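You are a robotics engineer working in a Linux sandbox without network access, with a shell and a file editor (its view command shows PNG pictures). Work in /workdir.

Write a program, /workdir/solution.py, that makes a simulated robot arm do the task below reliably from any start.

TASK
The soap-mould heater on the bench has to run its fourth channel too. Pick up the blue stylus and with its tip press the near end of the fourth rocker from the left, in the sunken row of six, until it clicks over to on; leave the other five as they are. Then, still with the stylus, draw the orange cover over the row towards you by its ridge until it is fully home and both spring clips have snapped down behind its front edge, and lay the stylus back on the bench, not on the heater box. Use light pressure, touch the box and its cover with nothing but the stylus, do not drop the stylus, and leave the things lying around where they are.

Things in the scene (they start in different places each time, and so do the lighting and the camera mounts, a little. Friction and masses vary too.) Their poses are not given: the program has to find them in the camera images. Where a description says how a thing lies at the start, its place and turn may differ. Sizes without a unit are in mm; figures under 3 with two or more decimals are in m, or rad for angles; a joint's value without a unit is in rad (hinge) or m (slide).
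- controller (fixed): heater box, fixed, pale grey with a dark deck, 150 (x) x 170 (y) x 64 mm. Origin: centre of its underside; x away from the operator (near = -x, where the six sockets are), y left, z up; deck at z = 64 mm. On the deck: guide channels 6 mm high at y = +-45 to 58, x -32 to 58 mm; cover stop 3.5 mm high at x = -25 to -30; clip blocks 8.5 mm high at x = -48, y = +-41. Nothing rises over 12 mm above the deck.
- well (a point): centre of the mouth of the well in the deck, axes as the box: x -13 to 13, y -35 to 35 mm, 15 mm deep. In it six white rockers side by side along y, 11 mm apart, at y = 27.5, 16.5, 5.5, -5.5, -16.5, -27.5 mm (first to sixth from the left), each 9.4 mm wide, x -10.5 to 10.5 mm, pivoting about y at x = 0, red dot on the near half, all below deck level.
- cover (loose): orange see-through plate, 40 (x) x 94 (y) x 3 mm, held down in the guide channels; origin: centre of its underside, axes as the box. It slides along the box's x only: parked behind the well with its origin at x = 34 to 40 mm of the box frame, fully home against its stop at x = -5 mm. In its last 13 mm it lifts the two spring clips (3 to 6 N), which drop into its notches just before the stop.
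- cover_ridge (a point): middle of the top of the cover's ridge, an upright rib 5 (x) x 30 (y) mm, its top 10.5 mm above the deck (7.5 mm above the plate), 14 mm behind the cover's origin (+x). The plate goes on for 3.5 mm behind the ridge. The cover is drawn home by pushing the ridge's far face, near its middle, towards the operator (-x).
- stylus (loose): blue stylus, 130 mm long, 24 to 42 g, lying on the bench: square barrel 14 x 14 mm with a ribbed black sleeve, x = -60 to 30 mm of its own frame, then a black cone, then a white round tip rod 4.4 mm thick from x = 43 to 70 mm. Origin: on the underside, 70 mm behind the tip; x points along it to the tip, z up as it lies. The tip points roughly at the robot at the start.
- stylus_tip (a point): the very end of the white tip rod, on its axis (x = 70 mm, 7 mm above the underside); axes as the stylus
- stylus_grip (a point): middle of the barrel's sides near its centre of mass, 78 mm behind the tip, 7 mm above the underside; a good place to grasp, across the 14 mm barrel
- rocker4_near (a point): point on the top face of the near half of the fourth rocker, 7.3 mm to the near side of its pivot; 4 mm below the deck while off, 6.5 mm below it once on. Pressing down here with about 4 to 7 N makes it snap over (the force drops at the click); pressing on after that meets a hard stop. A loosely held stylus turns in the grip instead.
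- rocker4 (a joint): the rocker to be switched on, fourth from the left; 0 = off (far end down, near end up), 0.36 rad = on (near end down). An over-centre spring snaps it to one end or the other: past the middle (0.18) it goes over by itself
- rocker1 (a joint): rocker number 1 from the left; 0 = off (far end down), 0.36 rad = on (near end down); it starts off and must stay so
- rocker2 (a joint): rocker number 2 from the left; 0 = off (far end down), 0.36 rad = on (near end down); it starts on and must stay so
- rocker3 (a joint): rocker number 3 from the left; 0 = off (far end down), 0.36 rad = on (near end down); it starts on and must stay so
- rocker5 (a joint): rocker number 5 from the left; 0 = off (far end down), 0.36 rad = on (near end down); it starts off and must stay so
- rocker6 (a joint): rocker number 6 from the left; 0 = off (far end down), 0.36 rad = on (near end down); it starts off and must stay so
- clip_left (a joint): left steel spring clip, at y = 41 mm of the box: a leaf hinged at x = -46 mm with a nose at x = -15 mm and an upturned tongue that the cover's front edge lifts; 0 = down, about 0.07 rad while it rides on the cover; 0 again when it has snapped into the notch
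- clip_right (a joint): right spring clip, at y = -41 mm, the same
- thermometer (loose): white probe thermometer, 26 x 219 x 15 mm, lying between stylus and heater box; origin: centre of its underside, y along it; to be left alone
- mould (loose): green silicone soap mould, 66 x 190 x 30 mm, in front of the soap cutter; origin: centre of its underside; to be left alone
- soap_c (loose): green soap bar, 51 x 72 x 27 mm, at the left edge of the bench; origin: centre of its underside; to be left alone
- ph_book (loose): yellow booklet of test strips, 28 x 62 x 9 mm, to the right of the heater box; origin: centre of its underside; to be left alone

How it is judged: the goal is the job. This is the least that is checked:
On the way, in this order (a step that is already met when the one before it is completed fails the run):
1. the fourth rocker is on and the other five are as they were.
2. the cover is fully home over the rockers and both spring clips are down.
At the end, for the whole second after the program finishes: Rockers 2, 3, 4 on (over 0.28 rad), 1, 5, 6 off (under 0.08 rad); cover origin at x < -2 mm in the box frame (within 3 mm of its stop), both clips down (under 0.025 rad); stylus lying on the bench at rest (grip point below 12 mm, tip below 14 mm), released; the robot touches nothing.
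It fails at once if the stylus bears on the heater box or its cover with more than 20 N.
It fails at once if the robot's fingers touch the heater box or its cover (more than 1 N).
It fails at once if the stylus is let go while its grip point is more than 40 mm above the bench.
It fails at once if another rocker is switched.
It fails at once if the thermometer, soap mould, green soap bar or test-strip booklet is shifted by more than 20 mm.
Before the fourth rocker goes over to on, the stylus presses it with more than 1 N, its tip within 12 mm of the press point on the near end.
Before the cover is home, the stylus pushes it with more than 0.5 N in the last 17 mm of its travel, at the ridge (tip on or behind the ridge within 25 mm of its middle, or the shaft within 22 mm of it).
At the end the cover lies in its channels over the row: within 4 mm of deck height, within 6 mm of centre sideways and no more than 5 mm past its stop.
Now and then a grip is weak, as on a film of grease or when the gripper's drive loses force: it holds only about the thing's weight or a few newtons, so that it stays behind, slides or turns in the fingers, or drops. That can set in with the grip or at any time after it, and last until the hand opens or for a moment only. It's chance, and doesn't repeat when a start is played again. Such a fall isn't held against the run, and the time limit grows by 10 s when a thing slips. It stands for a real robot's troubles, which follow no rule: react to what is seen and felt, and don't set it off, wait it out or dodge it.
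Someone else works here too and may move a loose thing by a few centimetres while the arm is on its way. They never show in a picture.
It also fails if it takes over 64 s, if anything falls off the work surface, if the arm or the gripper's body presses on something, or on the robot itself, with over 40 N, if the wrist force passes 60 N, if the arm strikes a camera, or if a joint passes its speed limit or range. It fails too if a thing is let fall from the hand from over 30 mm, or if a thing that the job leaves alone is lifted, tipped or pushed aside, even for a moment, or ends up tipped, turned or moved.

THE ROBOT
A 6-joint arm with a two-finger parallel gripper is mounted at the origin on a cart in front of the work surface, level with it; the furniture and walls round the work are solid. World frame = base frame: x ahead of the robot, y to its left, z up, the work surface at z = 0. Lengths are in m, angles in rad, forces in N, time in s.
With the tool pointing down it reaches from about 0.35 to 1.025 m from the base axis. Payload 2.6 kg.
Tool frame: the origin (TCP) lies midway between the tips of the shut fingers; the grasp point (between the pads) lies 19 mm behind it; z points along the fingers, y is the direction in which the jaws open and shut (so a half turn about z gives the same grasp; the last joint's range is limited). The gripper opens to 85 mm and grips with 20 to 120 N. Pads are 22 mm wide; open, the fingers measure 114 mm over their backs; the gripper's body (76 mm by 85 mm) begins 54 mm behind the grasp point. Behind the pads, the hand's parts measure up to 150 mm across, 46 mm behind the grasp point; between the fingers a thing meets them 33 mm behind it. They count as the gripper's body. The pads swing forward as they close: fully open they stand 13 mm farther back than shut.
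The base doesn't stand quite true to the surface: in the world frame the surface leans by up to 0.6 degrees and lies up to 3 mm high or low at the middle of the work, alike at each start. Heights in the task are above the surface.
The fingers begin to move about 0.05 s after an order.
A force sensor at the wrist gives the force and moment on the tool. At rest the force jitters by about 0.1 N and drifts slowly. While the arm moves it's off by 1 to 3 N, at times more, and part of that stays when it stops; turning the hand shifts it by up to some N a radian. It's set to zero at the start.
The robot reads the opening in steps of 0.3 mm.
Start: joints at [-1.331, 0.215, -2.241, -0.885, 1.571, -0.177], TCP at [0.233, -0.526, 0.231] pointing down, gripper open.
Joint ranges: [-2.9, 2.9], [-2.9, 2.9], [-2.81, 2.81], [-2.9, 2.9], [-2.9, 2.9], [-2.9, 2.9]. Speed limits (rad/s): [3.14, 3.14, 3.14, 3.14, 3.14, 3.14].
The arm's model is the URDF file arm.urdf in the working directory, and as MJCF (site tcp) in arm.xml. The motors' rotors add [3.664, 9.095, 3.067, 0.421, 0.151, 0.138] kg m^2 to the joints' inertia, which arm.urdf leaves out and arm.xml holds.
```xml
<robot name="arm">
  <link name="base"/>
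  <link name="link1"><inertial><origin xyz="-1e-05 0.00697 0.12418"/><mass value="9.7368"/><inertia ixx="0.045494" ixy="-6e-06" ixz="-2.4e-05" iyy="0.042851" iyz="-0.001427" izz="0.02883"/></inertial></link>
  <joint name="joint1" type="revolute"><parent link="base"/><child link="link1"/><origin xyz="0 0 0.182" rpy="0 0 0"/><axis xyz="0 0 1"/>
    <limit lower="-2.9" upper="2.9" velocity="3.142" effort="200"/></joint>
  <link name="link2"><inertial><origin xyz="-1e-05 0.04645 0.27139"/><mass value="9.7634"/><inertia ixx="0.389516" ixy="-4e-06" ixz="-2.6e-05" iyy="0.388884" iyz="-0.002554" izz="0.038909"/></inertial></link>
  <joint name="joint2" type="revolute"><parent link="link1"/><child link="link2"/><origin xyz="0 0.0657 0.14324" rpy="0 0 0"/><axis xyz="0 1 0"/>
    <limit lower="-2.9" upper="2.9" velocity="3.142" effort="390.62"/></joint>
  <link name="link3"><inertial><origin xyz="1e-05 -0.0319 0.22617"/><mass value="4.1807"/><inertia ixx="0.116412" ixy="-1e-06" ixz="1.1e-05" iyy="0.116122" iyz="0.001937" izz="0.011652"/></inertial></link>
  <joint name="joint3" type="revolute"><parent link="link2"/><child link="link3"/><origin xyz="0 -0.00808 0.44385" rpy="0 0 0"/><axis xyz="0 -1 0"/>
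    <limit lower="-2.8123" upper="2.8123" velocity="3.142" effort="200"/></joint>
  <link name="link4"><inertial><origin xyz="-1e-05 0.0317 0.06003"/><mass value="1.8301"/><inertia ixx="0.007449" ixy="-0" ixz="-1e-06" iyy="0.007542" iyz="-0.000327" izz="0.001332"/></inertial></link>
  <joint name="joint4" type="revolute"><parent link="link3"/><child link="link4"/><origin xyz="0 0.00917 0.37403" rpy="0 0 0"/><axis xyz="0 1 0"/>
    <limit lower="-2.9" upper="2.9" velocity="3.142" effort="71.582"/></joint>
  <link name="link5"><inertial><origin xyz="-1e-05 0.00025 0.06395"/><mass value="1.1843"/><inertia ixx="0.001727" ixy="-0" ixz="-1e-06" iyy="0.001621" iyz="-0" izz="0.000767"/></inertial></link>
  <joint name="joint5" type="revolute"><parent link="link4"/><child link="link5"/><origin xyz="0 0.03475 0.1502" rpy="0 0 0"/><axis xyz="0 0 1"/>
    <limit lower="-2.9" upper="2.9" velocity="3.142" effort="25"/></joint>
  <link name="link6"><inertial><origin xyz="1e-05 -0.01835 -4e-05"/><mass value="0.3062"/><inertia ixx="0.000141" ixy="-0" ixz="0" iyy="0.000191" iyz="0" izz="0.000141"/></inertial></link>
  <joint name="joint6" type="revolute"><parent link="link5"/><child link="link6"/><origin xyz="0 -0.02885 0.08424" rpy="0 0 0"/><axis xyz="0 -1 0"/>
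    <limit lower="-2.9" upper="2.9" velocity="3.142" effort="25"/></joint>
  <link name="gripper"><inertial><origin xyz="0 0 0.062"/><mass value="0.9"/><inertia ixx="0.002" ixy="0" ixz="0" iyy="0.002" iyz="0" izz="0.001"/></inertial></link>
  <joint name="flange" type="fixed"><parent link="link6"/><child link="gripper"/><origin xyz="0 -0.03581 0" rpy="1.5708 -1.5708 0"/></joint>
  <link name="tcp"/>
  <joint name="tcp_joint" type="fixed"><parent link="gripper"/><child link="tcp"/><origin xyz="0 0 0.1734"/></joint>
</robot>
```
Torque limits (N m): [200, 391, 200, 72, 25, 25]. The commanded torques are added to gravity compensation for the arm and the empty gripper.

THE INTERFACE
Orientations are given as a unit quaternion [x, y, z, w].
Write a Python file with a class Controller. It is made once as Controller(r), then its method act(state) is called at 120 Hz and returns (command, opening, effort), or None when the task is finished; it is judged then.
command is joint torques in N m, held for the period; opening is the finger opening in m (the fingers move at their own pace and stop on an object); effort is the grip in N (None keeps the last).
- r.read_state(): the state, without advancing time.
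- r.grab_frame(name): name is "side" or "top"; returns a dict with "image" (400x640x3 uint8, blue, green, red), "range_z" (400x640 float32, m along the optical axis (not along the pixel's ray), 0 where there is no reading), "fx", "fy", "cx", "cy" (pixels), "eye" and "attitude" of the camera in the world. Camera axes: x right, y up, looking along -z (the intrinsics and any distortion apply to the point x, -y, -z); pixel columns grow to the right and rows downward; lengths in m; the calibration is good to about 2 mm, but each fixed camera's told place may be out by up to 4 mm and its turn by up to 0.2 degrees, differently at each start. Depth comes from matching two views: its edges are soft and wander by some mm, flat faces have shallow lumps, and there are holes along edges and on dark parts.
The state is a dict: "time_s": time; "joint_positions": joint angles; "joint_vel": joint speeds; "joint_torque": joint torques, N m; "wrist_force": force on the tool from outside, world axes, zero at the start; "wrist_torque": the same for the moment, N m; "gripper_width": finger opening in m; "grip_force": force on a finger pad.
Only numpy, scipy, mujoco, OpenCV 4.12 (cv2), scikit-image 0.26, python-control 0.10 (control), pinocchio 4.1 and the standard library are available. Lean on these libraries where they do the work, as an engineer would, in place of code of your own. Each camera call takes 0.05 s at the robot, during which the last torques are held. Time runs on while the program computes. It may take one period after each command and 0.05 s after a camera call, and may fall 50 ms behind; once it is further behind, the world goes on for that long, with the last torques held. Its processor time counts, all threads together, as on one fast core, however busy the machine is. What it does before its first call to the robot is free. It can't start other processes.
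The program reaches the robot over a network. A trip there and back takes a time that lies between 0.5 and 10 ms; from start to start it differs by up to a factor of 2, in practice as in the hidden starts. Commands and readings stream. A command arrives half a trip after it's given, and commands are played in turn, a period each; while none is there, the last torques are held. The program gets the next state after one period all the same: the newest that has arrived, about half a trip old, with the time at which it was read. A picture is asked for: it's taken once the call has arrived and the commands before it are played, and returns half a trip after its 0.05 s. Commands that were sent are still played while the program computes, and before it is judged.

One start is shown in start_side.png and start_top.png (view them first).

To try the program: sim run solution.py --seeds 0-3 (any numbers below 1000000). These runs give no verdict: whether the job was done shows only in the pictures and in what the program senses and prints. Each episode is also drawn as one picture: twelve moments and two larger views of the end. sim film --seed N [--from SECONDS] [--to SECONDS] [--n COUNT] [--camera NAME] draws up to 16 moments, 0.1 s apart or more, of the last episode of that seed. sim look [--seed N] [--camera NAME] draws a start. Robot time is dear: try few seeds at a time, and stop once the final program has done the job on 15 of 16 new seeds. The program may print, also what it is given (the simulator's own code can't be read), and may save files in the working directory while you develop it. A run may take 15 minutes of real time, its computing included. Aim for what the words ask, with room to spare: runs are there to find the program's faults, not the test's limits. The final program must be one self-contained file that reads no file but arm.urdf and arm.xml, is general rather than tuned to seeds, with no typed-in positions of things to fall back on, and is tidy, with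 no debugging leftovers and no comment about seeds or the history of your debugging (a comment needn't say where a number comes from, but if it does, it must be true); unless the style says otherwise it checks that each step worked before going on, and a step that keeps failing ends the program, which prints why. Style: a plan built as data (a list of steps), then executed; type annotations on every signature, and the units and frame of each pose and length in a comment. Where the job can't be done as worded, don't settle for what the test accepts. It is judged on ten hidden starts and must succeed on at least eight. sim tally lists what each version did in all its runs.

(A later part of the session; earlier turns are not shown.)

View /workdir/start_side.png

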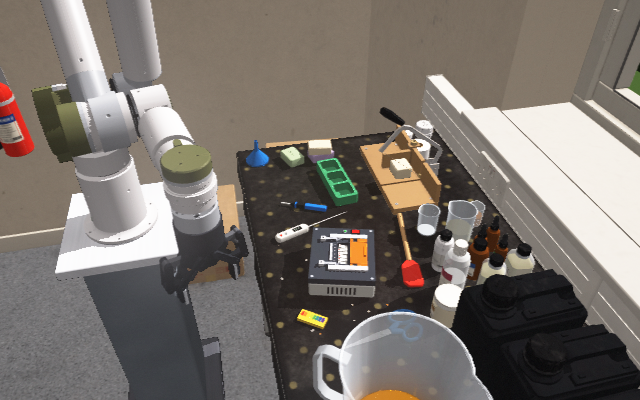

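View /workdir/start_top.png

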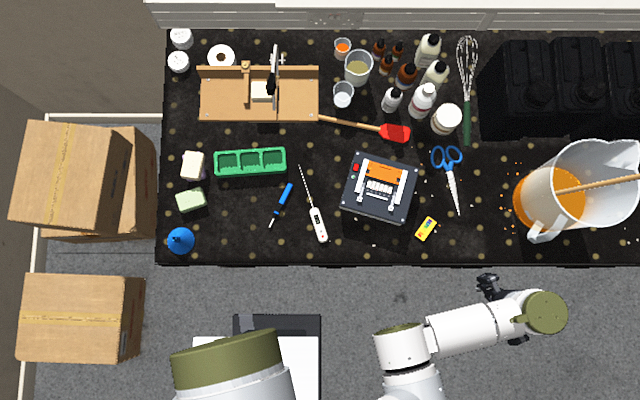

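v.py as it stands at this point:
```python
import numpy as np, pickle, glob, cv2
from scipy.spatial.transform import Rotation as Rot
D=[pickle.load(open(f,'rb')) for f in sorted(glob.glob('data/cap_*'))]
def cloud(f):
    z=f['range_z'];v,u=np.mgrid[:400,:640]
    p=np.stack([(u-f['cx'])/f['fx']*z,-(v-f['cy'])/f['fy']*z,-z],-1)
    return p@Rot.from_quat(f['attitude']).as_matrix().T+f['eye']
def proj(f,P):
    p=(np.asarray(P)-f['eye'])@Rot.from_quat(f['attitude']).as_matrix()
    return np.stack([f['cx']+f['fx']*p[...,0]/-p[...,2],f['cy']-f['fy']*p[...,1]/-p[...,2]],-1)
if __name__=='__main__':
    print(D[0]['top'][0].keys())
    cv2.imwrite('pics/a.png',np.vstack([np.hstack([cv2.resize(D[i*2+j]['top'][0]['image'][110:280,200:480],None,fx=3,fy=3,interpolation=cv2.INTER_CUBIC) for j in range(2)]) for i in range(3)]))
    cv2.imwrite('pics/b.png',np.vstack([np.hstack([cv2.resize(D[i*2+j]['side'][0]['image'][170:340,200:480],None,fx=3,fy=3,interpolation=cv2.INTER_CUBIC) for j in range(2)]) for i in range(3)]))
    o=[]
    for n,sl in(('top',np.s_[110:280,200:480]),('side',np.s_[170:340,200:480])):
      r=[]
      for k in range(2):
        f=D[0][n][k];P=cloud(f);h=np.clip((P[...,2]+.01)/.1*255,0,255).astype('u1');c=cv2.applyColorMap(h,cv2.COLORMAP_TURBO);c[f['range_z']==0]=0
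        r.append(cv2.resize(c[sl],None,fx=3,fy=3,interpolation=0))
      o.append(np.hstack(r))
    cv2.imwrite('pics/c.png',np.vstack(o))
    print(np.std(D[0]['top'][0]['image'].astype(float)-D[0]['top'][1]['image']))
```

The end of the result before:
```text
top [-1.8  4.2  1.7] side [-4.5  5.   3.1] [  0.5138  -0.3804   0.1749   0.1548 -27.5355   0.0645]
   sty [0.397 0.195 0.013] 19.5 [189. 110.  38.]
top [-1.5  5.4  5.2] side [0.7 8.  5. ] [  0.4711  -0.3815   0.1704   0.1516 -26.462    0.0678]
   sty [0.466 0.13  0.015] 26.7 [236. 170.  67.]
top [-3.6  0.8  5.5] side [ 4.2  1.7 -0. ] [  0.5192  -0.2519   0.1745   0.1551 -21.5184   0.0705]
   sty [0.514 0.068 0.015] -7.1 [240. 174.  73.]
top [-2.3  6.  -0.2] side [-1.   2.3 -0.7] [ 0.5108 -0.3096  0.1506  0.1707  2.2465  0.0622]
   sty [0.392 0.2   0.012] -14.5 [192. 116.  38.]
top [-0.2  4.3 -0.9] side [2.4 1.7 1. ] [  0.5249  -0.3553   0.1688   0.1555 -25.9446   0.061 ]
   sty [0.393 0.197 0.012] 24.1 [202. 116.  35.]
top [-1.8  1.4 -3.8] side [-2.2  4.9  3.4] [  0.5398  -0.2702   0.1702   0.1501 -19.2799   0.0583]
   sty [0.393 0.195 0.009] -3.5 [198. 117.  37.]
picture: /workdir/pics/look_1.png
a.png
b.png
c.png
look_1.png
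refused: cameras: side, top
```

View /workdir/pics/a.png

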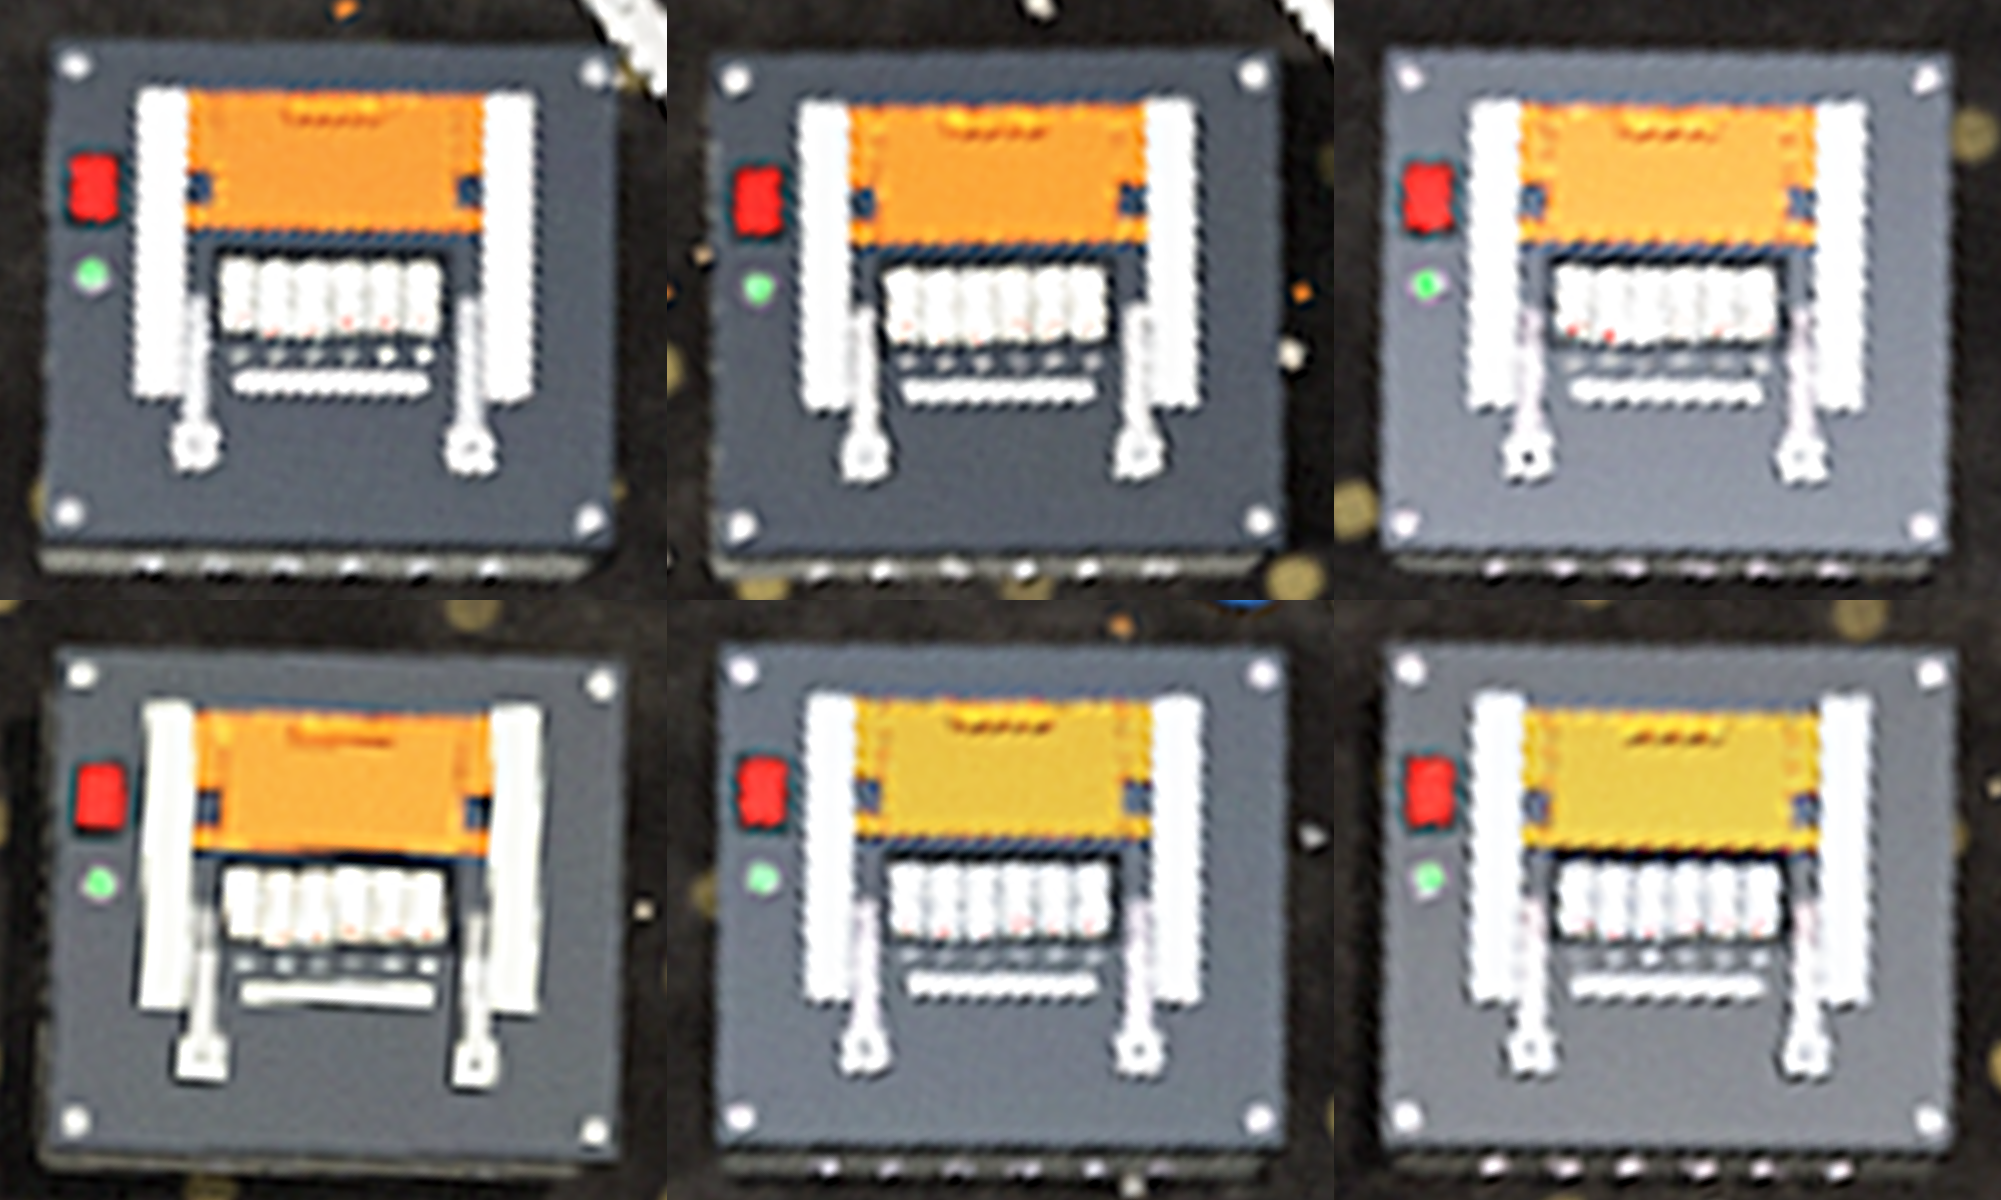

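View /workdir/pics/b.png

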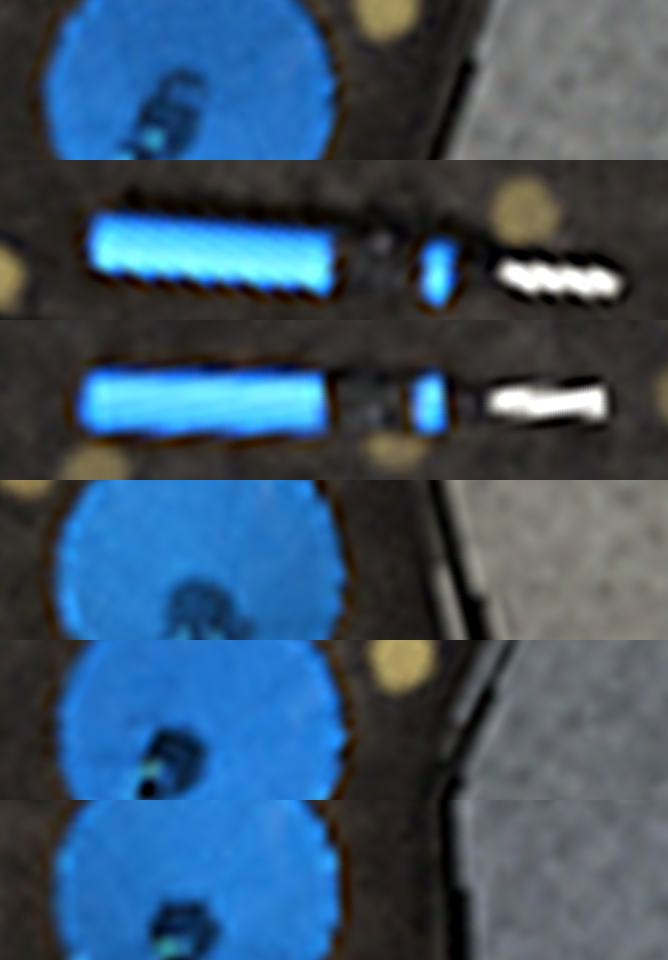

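```bash
cd /workdir; cat > k.py <<'E'
import numpy as np, mujoco
from scipy.spatial.transform import Rotation as Rot, Slerp
m=mujoco.MjModel.from_xml_path('arm.xml');d=mujoco.MjData(m)
def fk(q):
    d.qpos[:]=q;mujoco.mj_kinematics(m,d);mujoco.mj_comPos(m,d);return d.site_xpos[0].copy(),d.site_xmat[0].reshape(3,3).copy()
def ik(p,R,q,n=3):
    J=np.zeros((6,6))
    for _ in range(n):
        a,b=fk(q);mujoco.mj_jacSite(m,d,J[:3],J[3:],0)
        q=q+np.linalg.solve(J,np.r_[p-a,Rot.from_matrix(R@b.T).as_rotvec()])
    return q
def go(q,p,R):
    a,b=fk(q);w=Rot.from_matrix(R@b.T).as_rotvec()
    for s in np.linspace(0,1,60):q=ik(a+s*(p-a),Rot.from_rotvec(s*w).as_matrix()@b,q)
    return q
def hand(az,lean,flip):
    z=np.array([np.cos(az)*np.sin(lean),np.sin(az)*np.sin(lean),-np.cos(lean)]);y=flip*np.array([-np.sin(az),np.cos(az),0]);return np.c_[np.cross(y,z),y,z]
q0=np.array([-1.331, 0.215, -2.241, -0.885, 1.571, -0.177]);r=np.radians
if __name__=='__main__':
  print(fk(q0))
  for flip in(1,-1):
    for sy,(bx,by,yaw) in zip((-28,0,28,0),((.47,-.38,-27),(.51,-.31,2),(.54,-.2,-30),(.47,-.2,10))):
        q=go(q0,np.array([.47,.1,.01]),hand(r(180+sy),r(30),flip));print(flip,q.round(2),d.xpos[4].round(2))
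        q=go(q,np.array([.47,.1,.18]),hand(r(180+sy),r(30),flip))
        q=go(q,np.array([bx,by,.135]),hand(r(yaw-90),r(60),-flip));print('    ',q.round(2),d.xpos[4].round(2),d.xpos[6].round(2))
E
python k.py
```

```text
(array([ 0.23308528, -0.52557572,  0.23124757]), array([[ 4.04829762e-01, -9.14392061e-01,  1.52830764e-04],
       [-9.14392059e-01, -4.04829719e-01,  2.47705753e-04],
       [-1.64629739e-04, -2.40025897e-04, -9.99999958e-01]]))
1 [-0.1   0.62 -2.24 -0.8   1.76  0.34] [0.37 0.03 0.33]
     [-0.51  0.86 -2.23 -1.59  0.52  1.5 ] [ 0.34 -0.11  0.24] [ 0.55 -0.22  0.24]
1 [-0.    0.62 -2.17 -0.7   1.57 -0.  ] [0.39 0.07 0.33]
     [-0.4   1.23 -2.19 -2.48  0.67  0.82] [ 0.32 -0.06  0.12] [ 0.5  -0.13  0.24]
1 [ 0.09  0.64 -2.19 -0.77  1.38 -0.35] [0.37 0.1  0.33]
     [-0.19  0.59 -2.04 -0.54  0.61  2.17] [ 0.44 -0.02  0.37] [ 0.63 -0.04  0.24]
1 [-0.    0.62 -2.17 -0.7   1.57 -0.  ] [0.39 0.07 0.33]
     [-0.23  1.31 -2.39 -2.74  0.65  0.86] [0.24 0.01 0.12] [ 0.44 -0.02  0.24]
-1 [-0.1   0.62 -2.24 -0.8   1.76  3.48] [0.37 0.03 0.33]
     [-0.51  0.86 -2.23 -1.59  0.52  4.64] [ 0.34 -0.11  0.24] [ 0.55 -0.22  0.24]
-1 [-0.    0.62 -2.17 -0.7   1.57  3.14] [0.39 0.07 0.33]
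     [-0.4   1.23 -2.19 -2.48  0.67  3.96] [ 0.32 -0.06  0.12] [ 0.5  -0.13  0.24]
-1 [ 0.09  0.64 -2.19 -0.77  1.38  2.79] [0.37 0.1  0.33]
     [-0.19  0.59 -2.04 -0.54  0.61  5.32] [ 0.44 -0.02  0.37] [ 0.63 -0.04  0.24]
-1 [-0.    0.62 -2.17 -0.7   1.57  3.14] [0.39 0.07 0.33]
     [-0.23  1.31 -2.39 -2.74  0.65  4.01] [0.24 0.01 0.12] [ 0.44 -0.02  0.24]
```

```bash
cd /workdir; cat > t1.py <<'E'
import numpy as np, mujoco, pickle
from scipy.spatial.transform import Rotation as Rot
m=mujoco.MjModel.from_xml_path('arm.xml');d=mujoco.MjData(m);DT=1/120
def fk(q):
    d.qpos[:]=q;mujoco.mj_kinematics(m,d);mujoco.mj_comPos(m,d);return d.site_xpos[0].copy(),d.site_xmat[0].reshape(3,3).copy()
def ik(p,R,q,n=2):
    J=np.zeros((6,6))
    for _ in range(n):
        a,b=fk(q);mujoco.mj_jacSite(m,d,J[:3],J[3:],0)
        q=q+np.linalg.solve(J,np.r_[p-a,Rot.from_matrix(R@b.T).as_rotvec()])
    return q
def hand(az,lean,flip):
    z=np.array([np.cos(az)*np.sin(lean),np.sin(az)*np.sin(lean),-np.cos(lean)]);y=flip*np.array([-np.sin(az),np.cos(az),0]);return np.c_[np.cross(y,z),y,z]
r=np.radians
class Controller:
    def __init__(s,rb):
        s.r=rb;s.q=rb.read_state()['joint_positions'].copy();s.v=np.zeros(6);s.I=np.zeros(6);s.g=s.plan();s.log=[];s.w=.085;s.pics=[];s.m2=mujoco.MjModel.from_xml_path('arm.xml');s.m2.opt.gravity[:]=0;s.d2=mujoco.MjData(s.m2)
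    def mv(s,p,R,T,lin=False):
        a,b=fk(s.q);w=Rot.from_matrix(R@b.T).as_rotvec()
        for u in np.linspace(0,1,int(T/DT)+1)[1:]:
            k=u if lin else u**3*(10-15*u+6*u*u)
            yield ik(a+k*(p-a),Rot.from_rotvec(k*w).as_matrix()@b,s.q)
        for _ in range(50):yield s.q
    def plan(s):
        H=hand(r(180),r(30),1);s.w=.04
        yield from s.mv(np.array([.47,.1,.10]),H,2.2)
        s.pics.append([s.r.grab_frame(n) for n in('top','side')])
        for _ in range(30):yield s.q
        yield from s.mv(np.array([.47,.1,.07]),H,1.5,1)
        s.w=.014
        yield from s.mv(np.array([.47,.1,.2]),H,1)
        H=hand(r(-110),r(60),-1);p=np.array([.5,-.3,.18])
        yield from s.mv(p,H,2)
        s.pics.append([s.r.grab_frame(n) for n in('top','side')])
        for _ in range(30):yield s.q
        for dp in([0,0,-.015],[0,.015,0],[.015,0,0],[-.015,-.015,.015]):
            p=p+dp;yield from s.mv(p,H,1.5,1)
    def act(s,st):
        q=next(s.g,None)
        if q is None:
            pickle.dump((s.log,s.pics),open('data/t1.pkl','wb'));return None
        v=(q-s.q)/DT;a=(v-s.v)/DT;e=s.q-st['joint_positions'];ev=s.v-st['joint_vel'];s.q,s.v=q,v
        W=22;s.I+=e*DT
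        s.d2.qpos[:]=st['joint_positions'];s.d2.qvel[:]=v;s.d2.qacc[:]=a+W*W*e+1.7*W*ev+W**3*.2*s.I
        mujoco.mj_inverse(s.m2,s.d2);tau=s.d2.qfrc_inverse.copy()
        s.log.append(dict(st,qr=q-v*DT,vr=v,ar=a,tau=tau))
        return tau,s.w,100
E
sim run t1.py --seeds 0
cat > p1.py <<'E'
import pickle,numpy as np,matplotlib.pyplot as plt,cv2
from k import *
L,pics=pickle.load(open('data/t1.pkl','rb'));A={k:np.array([l[k] for l in L]) for k in L[0]};t=A['time_s']
f,ax=plt.subplots(7,1,figsize=(18,18))
ax[0].plot(t,1e3*(A['qr']-A['joint_positions']));ax[0].set_ylim(-8,8)
ax[1].plot(t,[1e3*(fk(a)[0]-fk(b)[0]) for a,b in zip(A['qr'],A['joint_positions'])]);ax[1].set_ylim(-3,3)
ax[2].plot(t,A['tau'][:,:3]);ax[2].set_ylim(-25,25);ax[3].plot(t,A['tau'][:,3:]);ax[4].plot(t,A['wrist_force']);ax[5].plot(t,A['wrist_torque']);ax[6].plot(t,A['gripper_width'])
for a in ax:a.grid()
plt.tight_layout();plt.savefig('pics/a.png',dpi=90)
cv2.imwrite('pics/b.png',np.vstack([np.hstack([x['image'] for x in p]) for p in pics]))
print(np.unique(np.diff(t).round(3),return_counts=True))
E
python p1.py
```

View /workdir/pics/a.png

View /workdir/pics/b.png

```text
seed 0: ran (18.12 s, 0.06 s of it while the program computed)
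  peaks (forces smoothed over 0.04 s; joint_speed as a share of its limit): {'wrist_N': 2.39, 'joint_speed': 0.52}
seed 0 drawn, picture: /workdir/pics/film_7_0.png
1 run
(array([0.008, 0.125]), array([1981,    2]))
```

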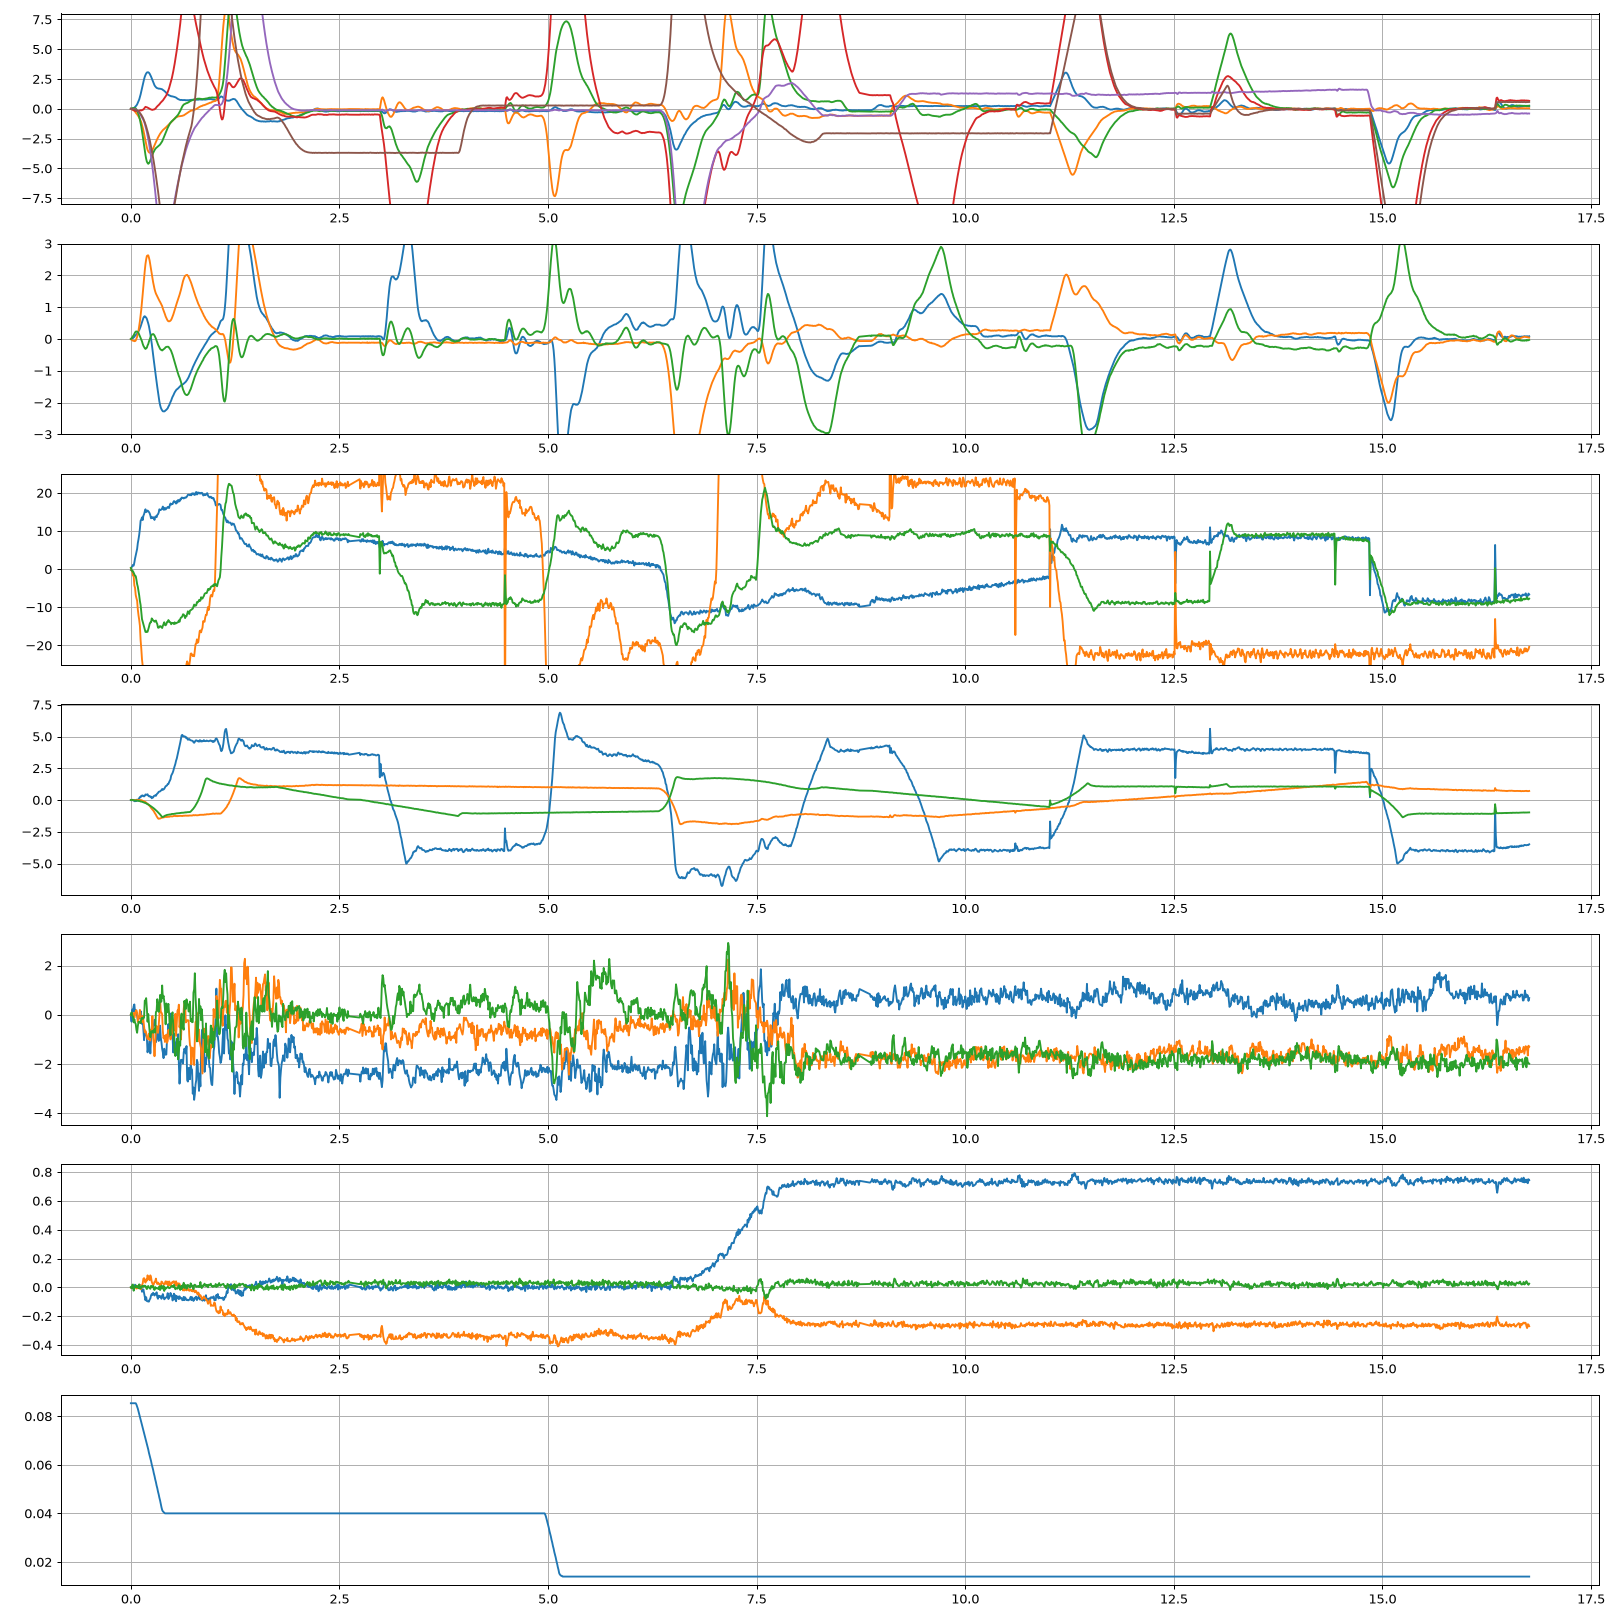

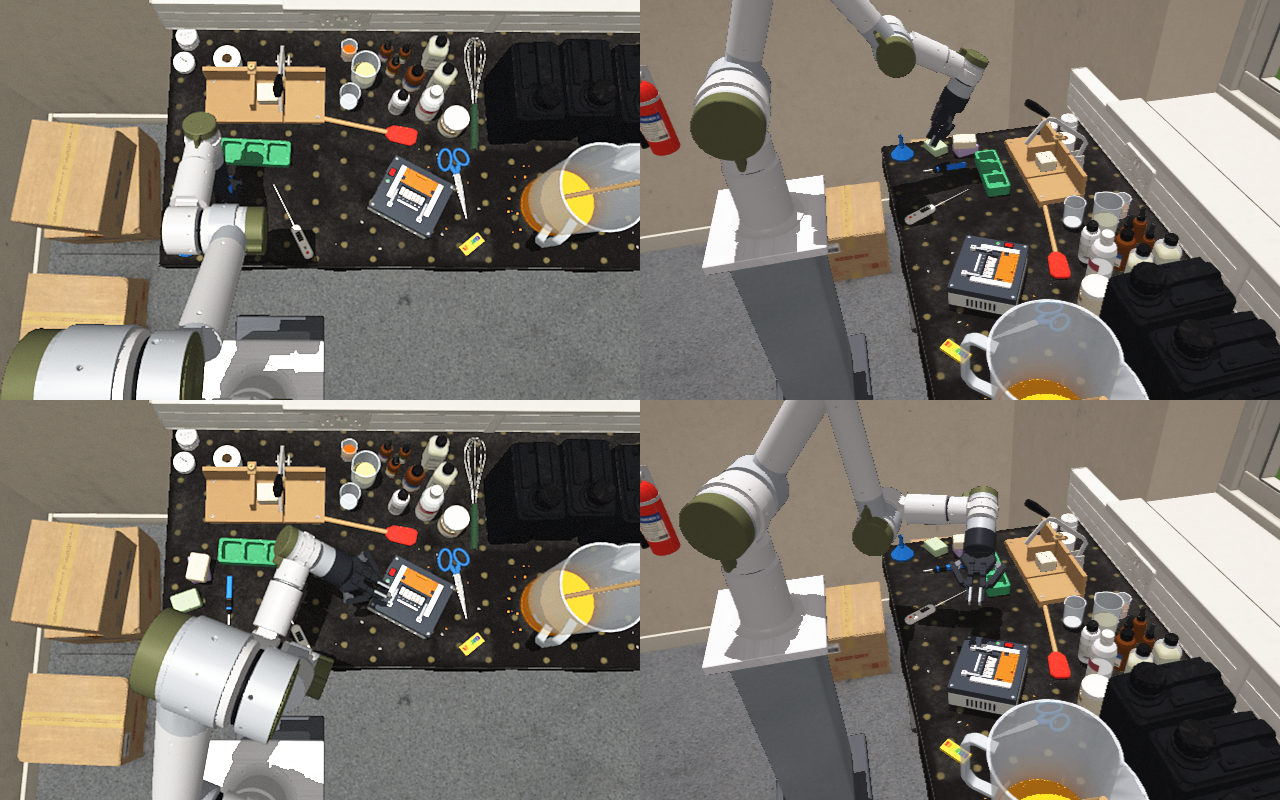

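```bash
cd /workdir; cat > p2.py <<'E'
import pickle,numpy as np,matplotlib.pyplot as plt
from k import *
from scipy.signal import savgol_filter as sg
L,pics=pickle.load(open('data/t1.pkl','rb'));A={k:np.array([l[k] for l in L]) for k in L[0]};t=A['time_s']
q,v=A['joint_positions'],A['joint_vel'];a=sg(v,9,2,deriv=1,delta=1/120,axis=0)
g=[];T=[]
for i in range(len(t)):
    d.qpos[:]=q[i];d.qvel[:]=0;d.qacc[:]=0;mujoco.mj_inverse(m,d);g.append(d.qfrc_inverse.copy());d.qvel[:]=v[i];d.qacc[:]=a[i];mujoco.mj_inverse(m,d);T.append(d.qfrc_inverse-g[-1])
g=np.array(g);F=sg(np.roll(A['tau'],1,0),9,2,axis=0)-np.array(T)
f,ax=plt.subplots(6,3,figsize=(20,18))
for j in range(6):
    ax[j,0].scatter(v[:,j],F[:,j],s=4,c=abs(g[:,j]));ax[j,0].set_xscale('symlog',linthresh=.01);ax[j,0].grid()
    k=abs(v[:,j])>.01;print(j,np.linalg.lstsq(np.c_[np.sign(v[k,j]),v[k,j],np.ones(k.sum())],F[k,j],rcond=None)[0].round(2))
    k=(t>4.3)&(t<5.6);ax[j,1].plot(t[k],v[k,j],'.-',t[k],A['vr'][k,j],t[k],np.gradient(q[k,j])*120);ax[j,2].plot(t[k],A['tau'][k,j],'.-',t[k],(A['joint_torque']-g)[k,j])
plt.tight_layout();plt.savefig('pics/a.png',dpi=85)
E
python p2.py
```

View /workdir/pics/a.png

```text
0 [8.33 4.38 0.01]
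1 [22.11 15.02  0.08]
2 [ 9.01  4.8  -0.04]
3 [3.92 1.14 0.  ]
4 [ 1.2   0.55 -0.  ]
5 [1.06 0.42 0.  ]
```

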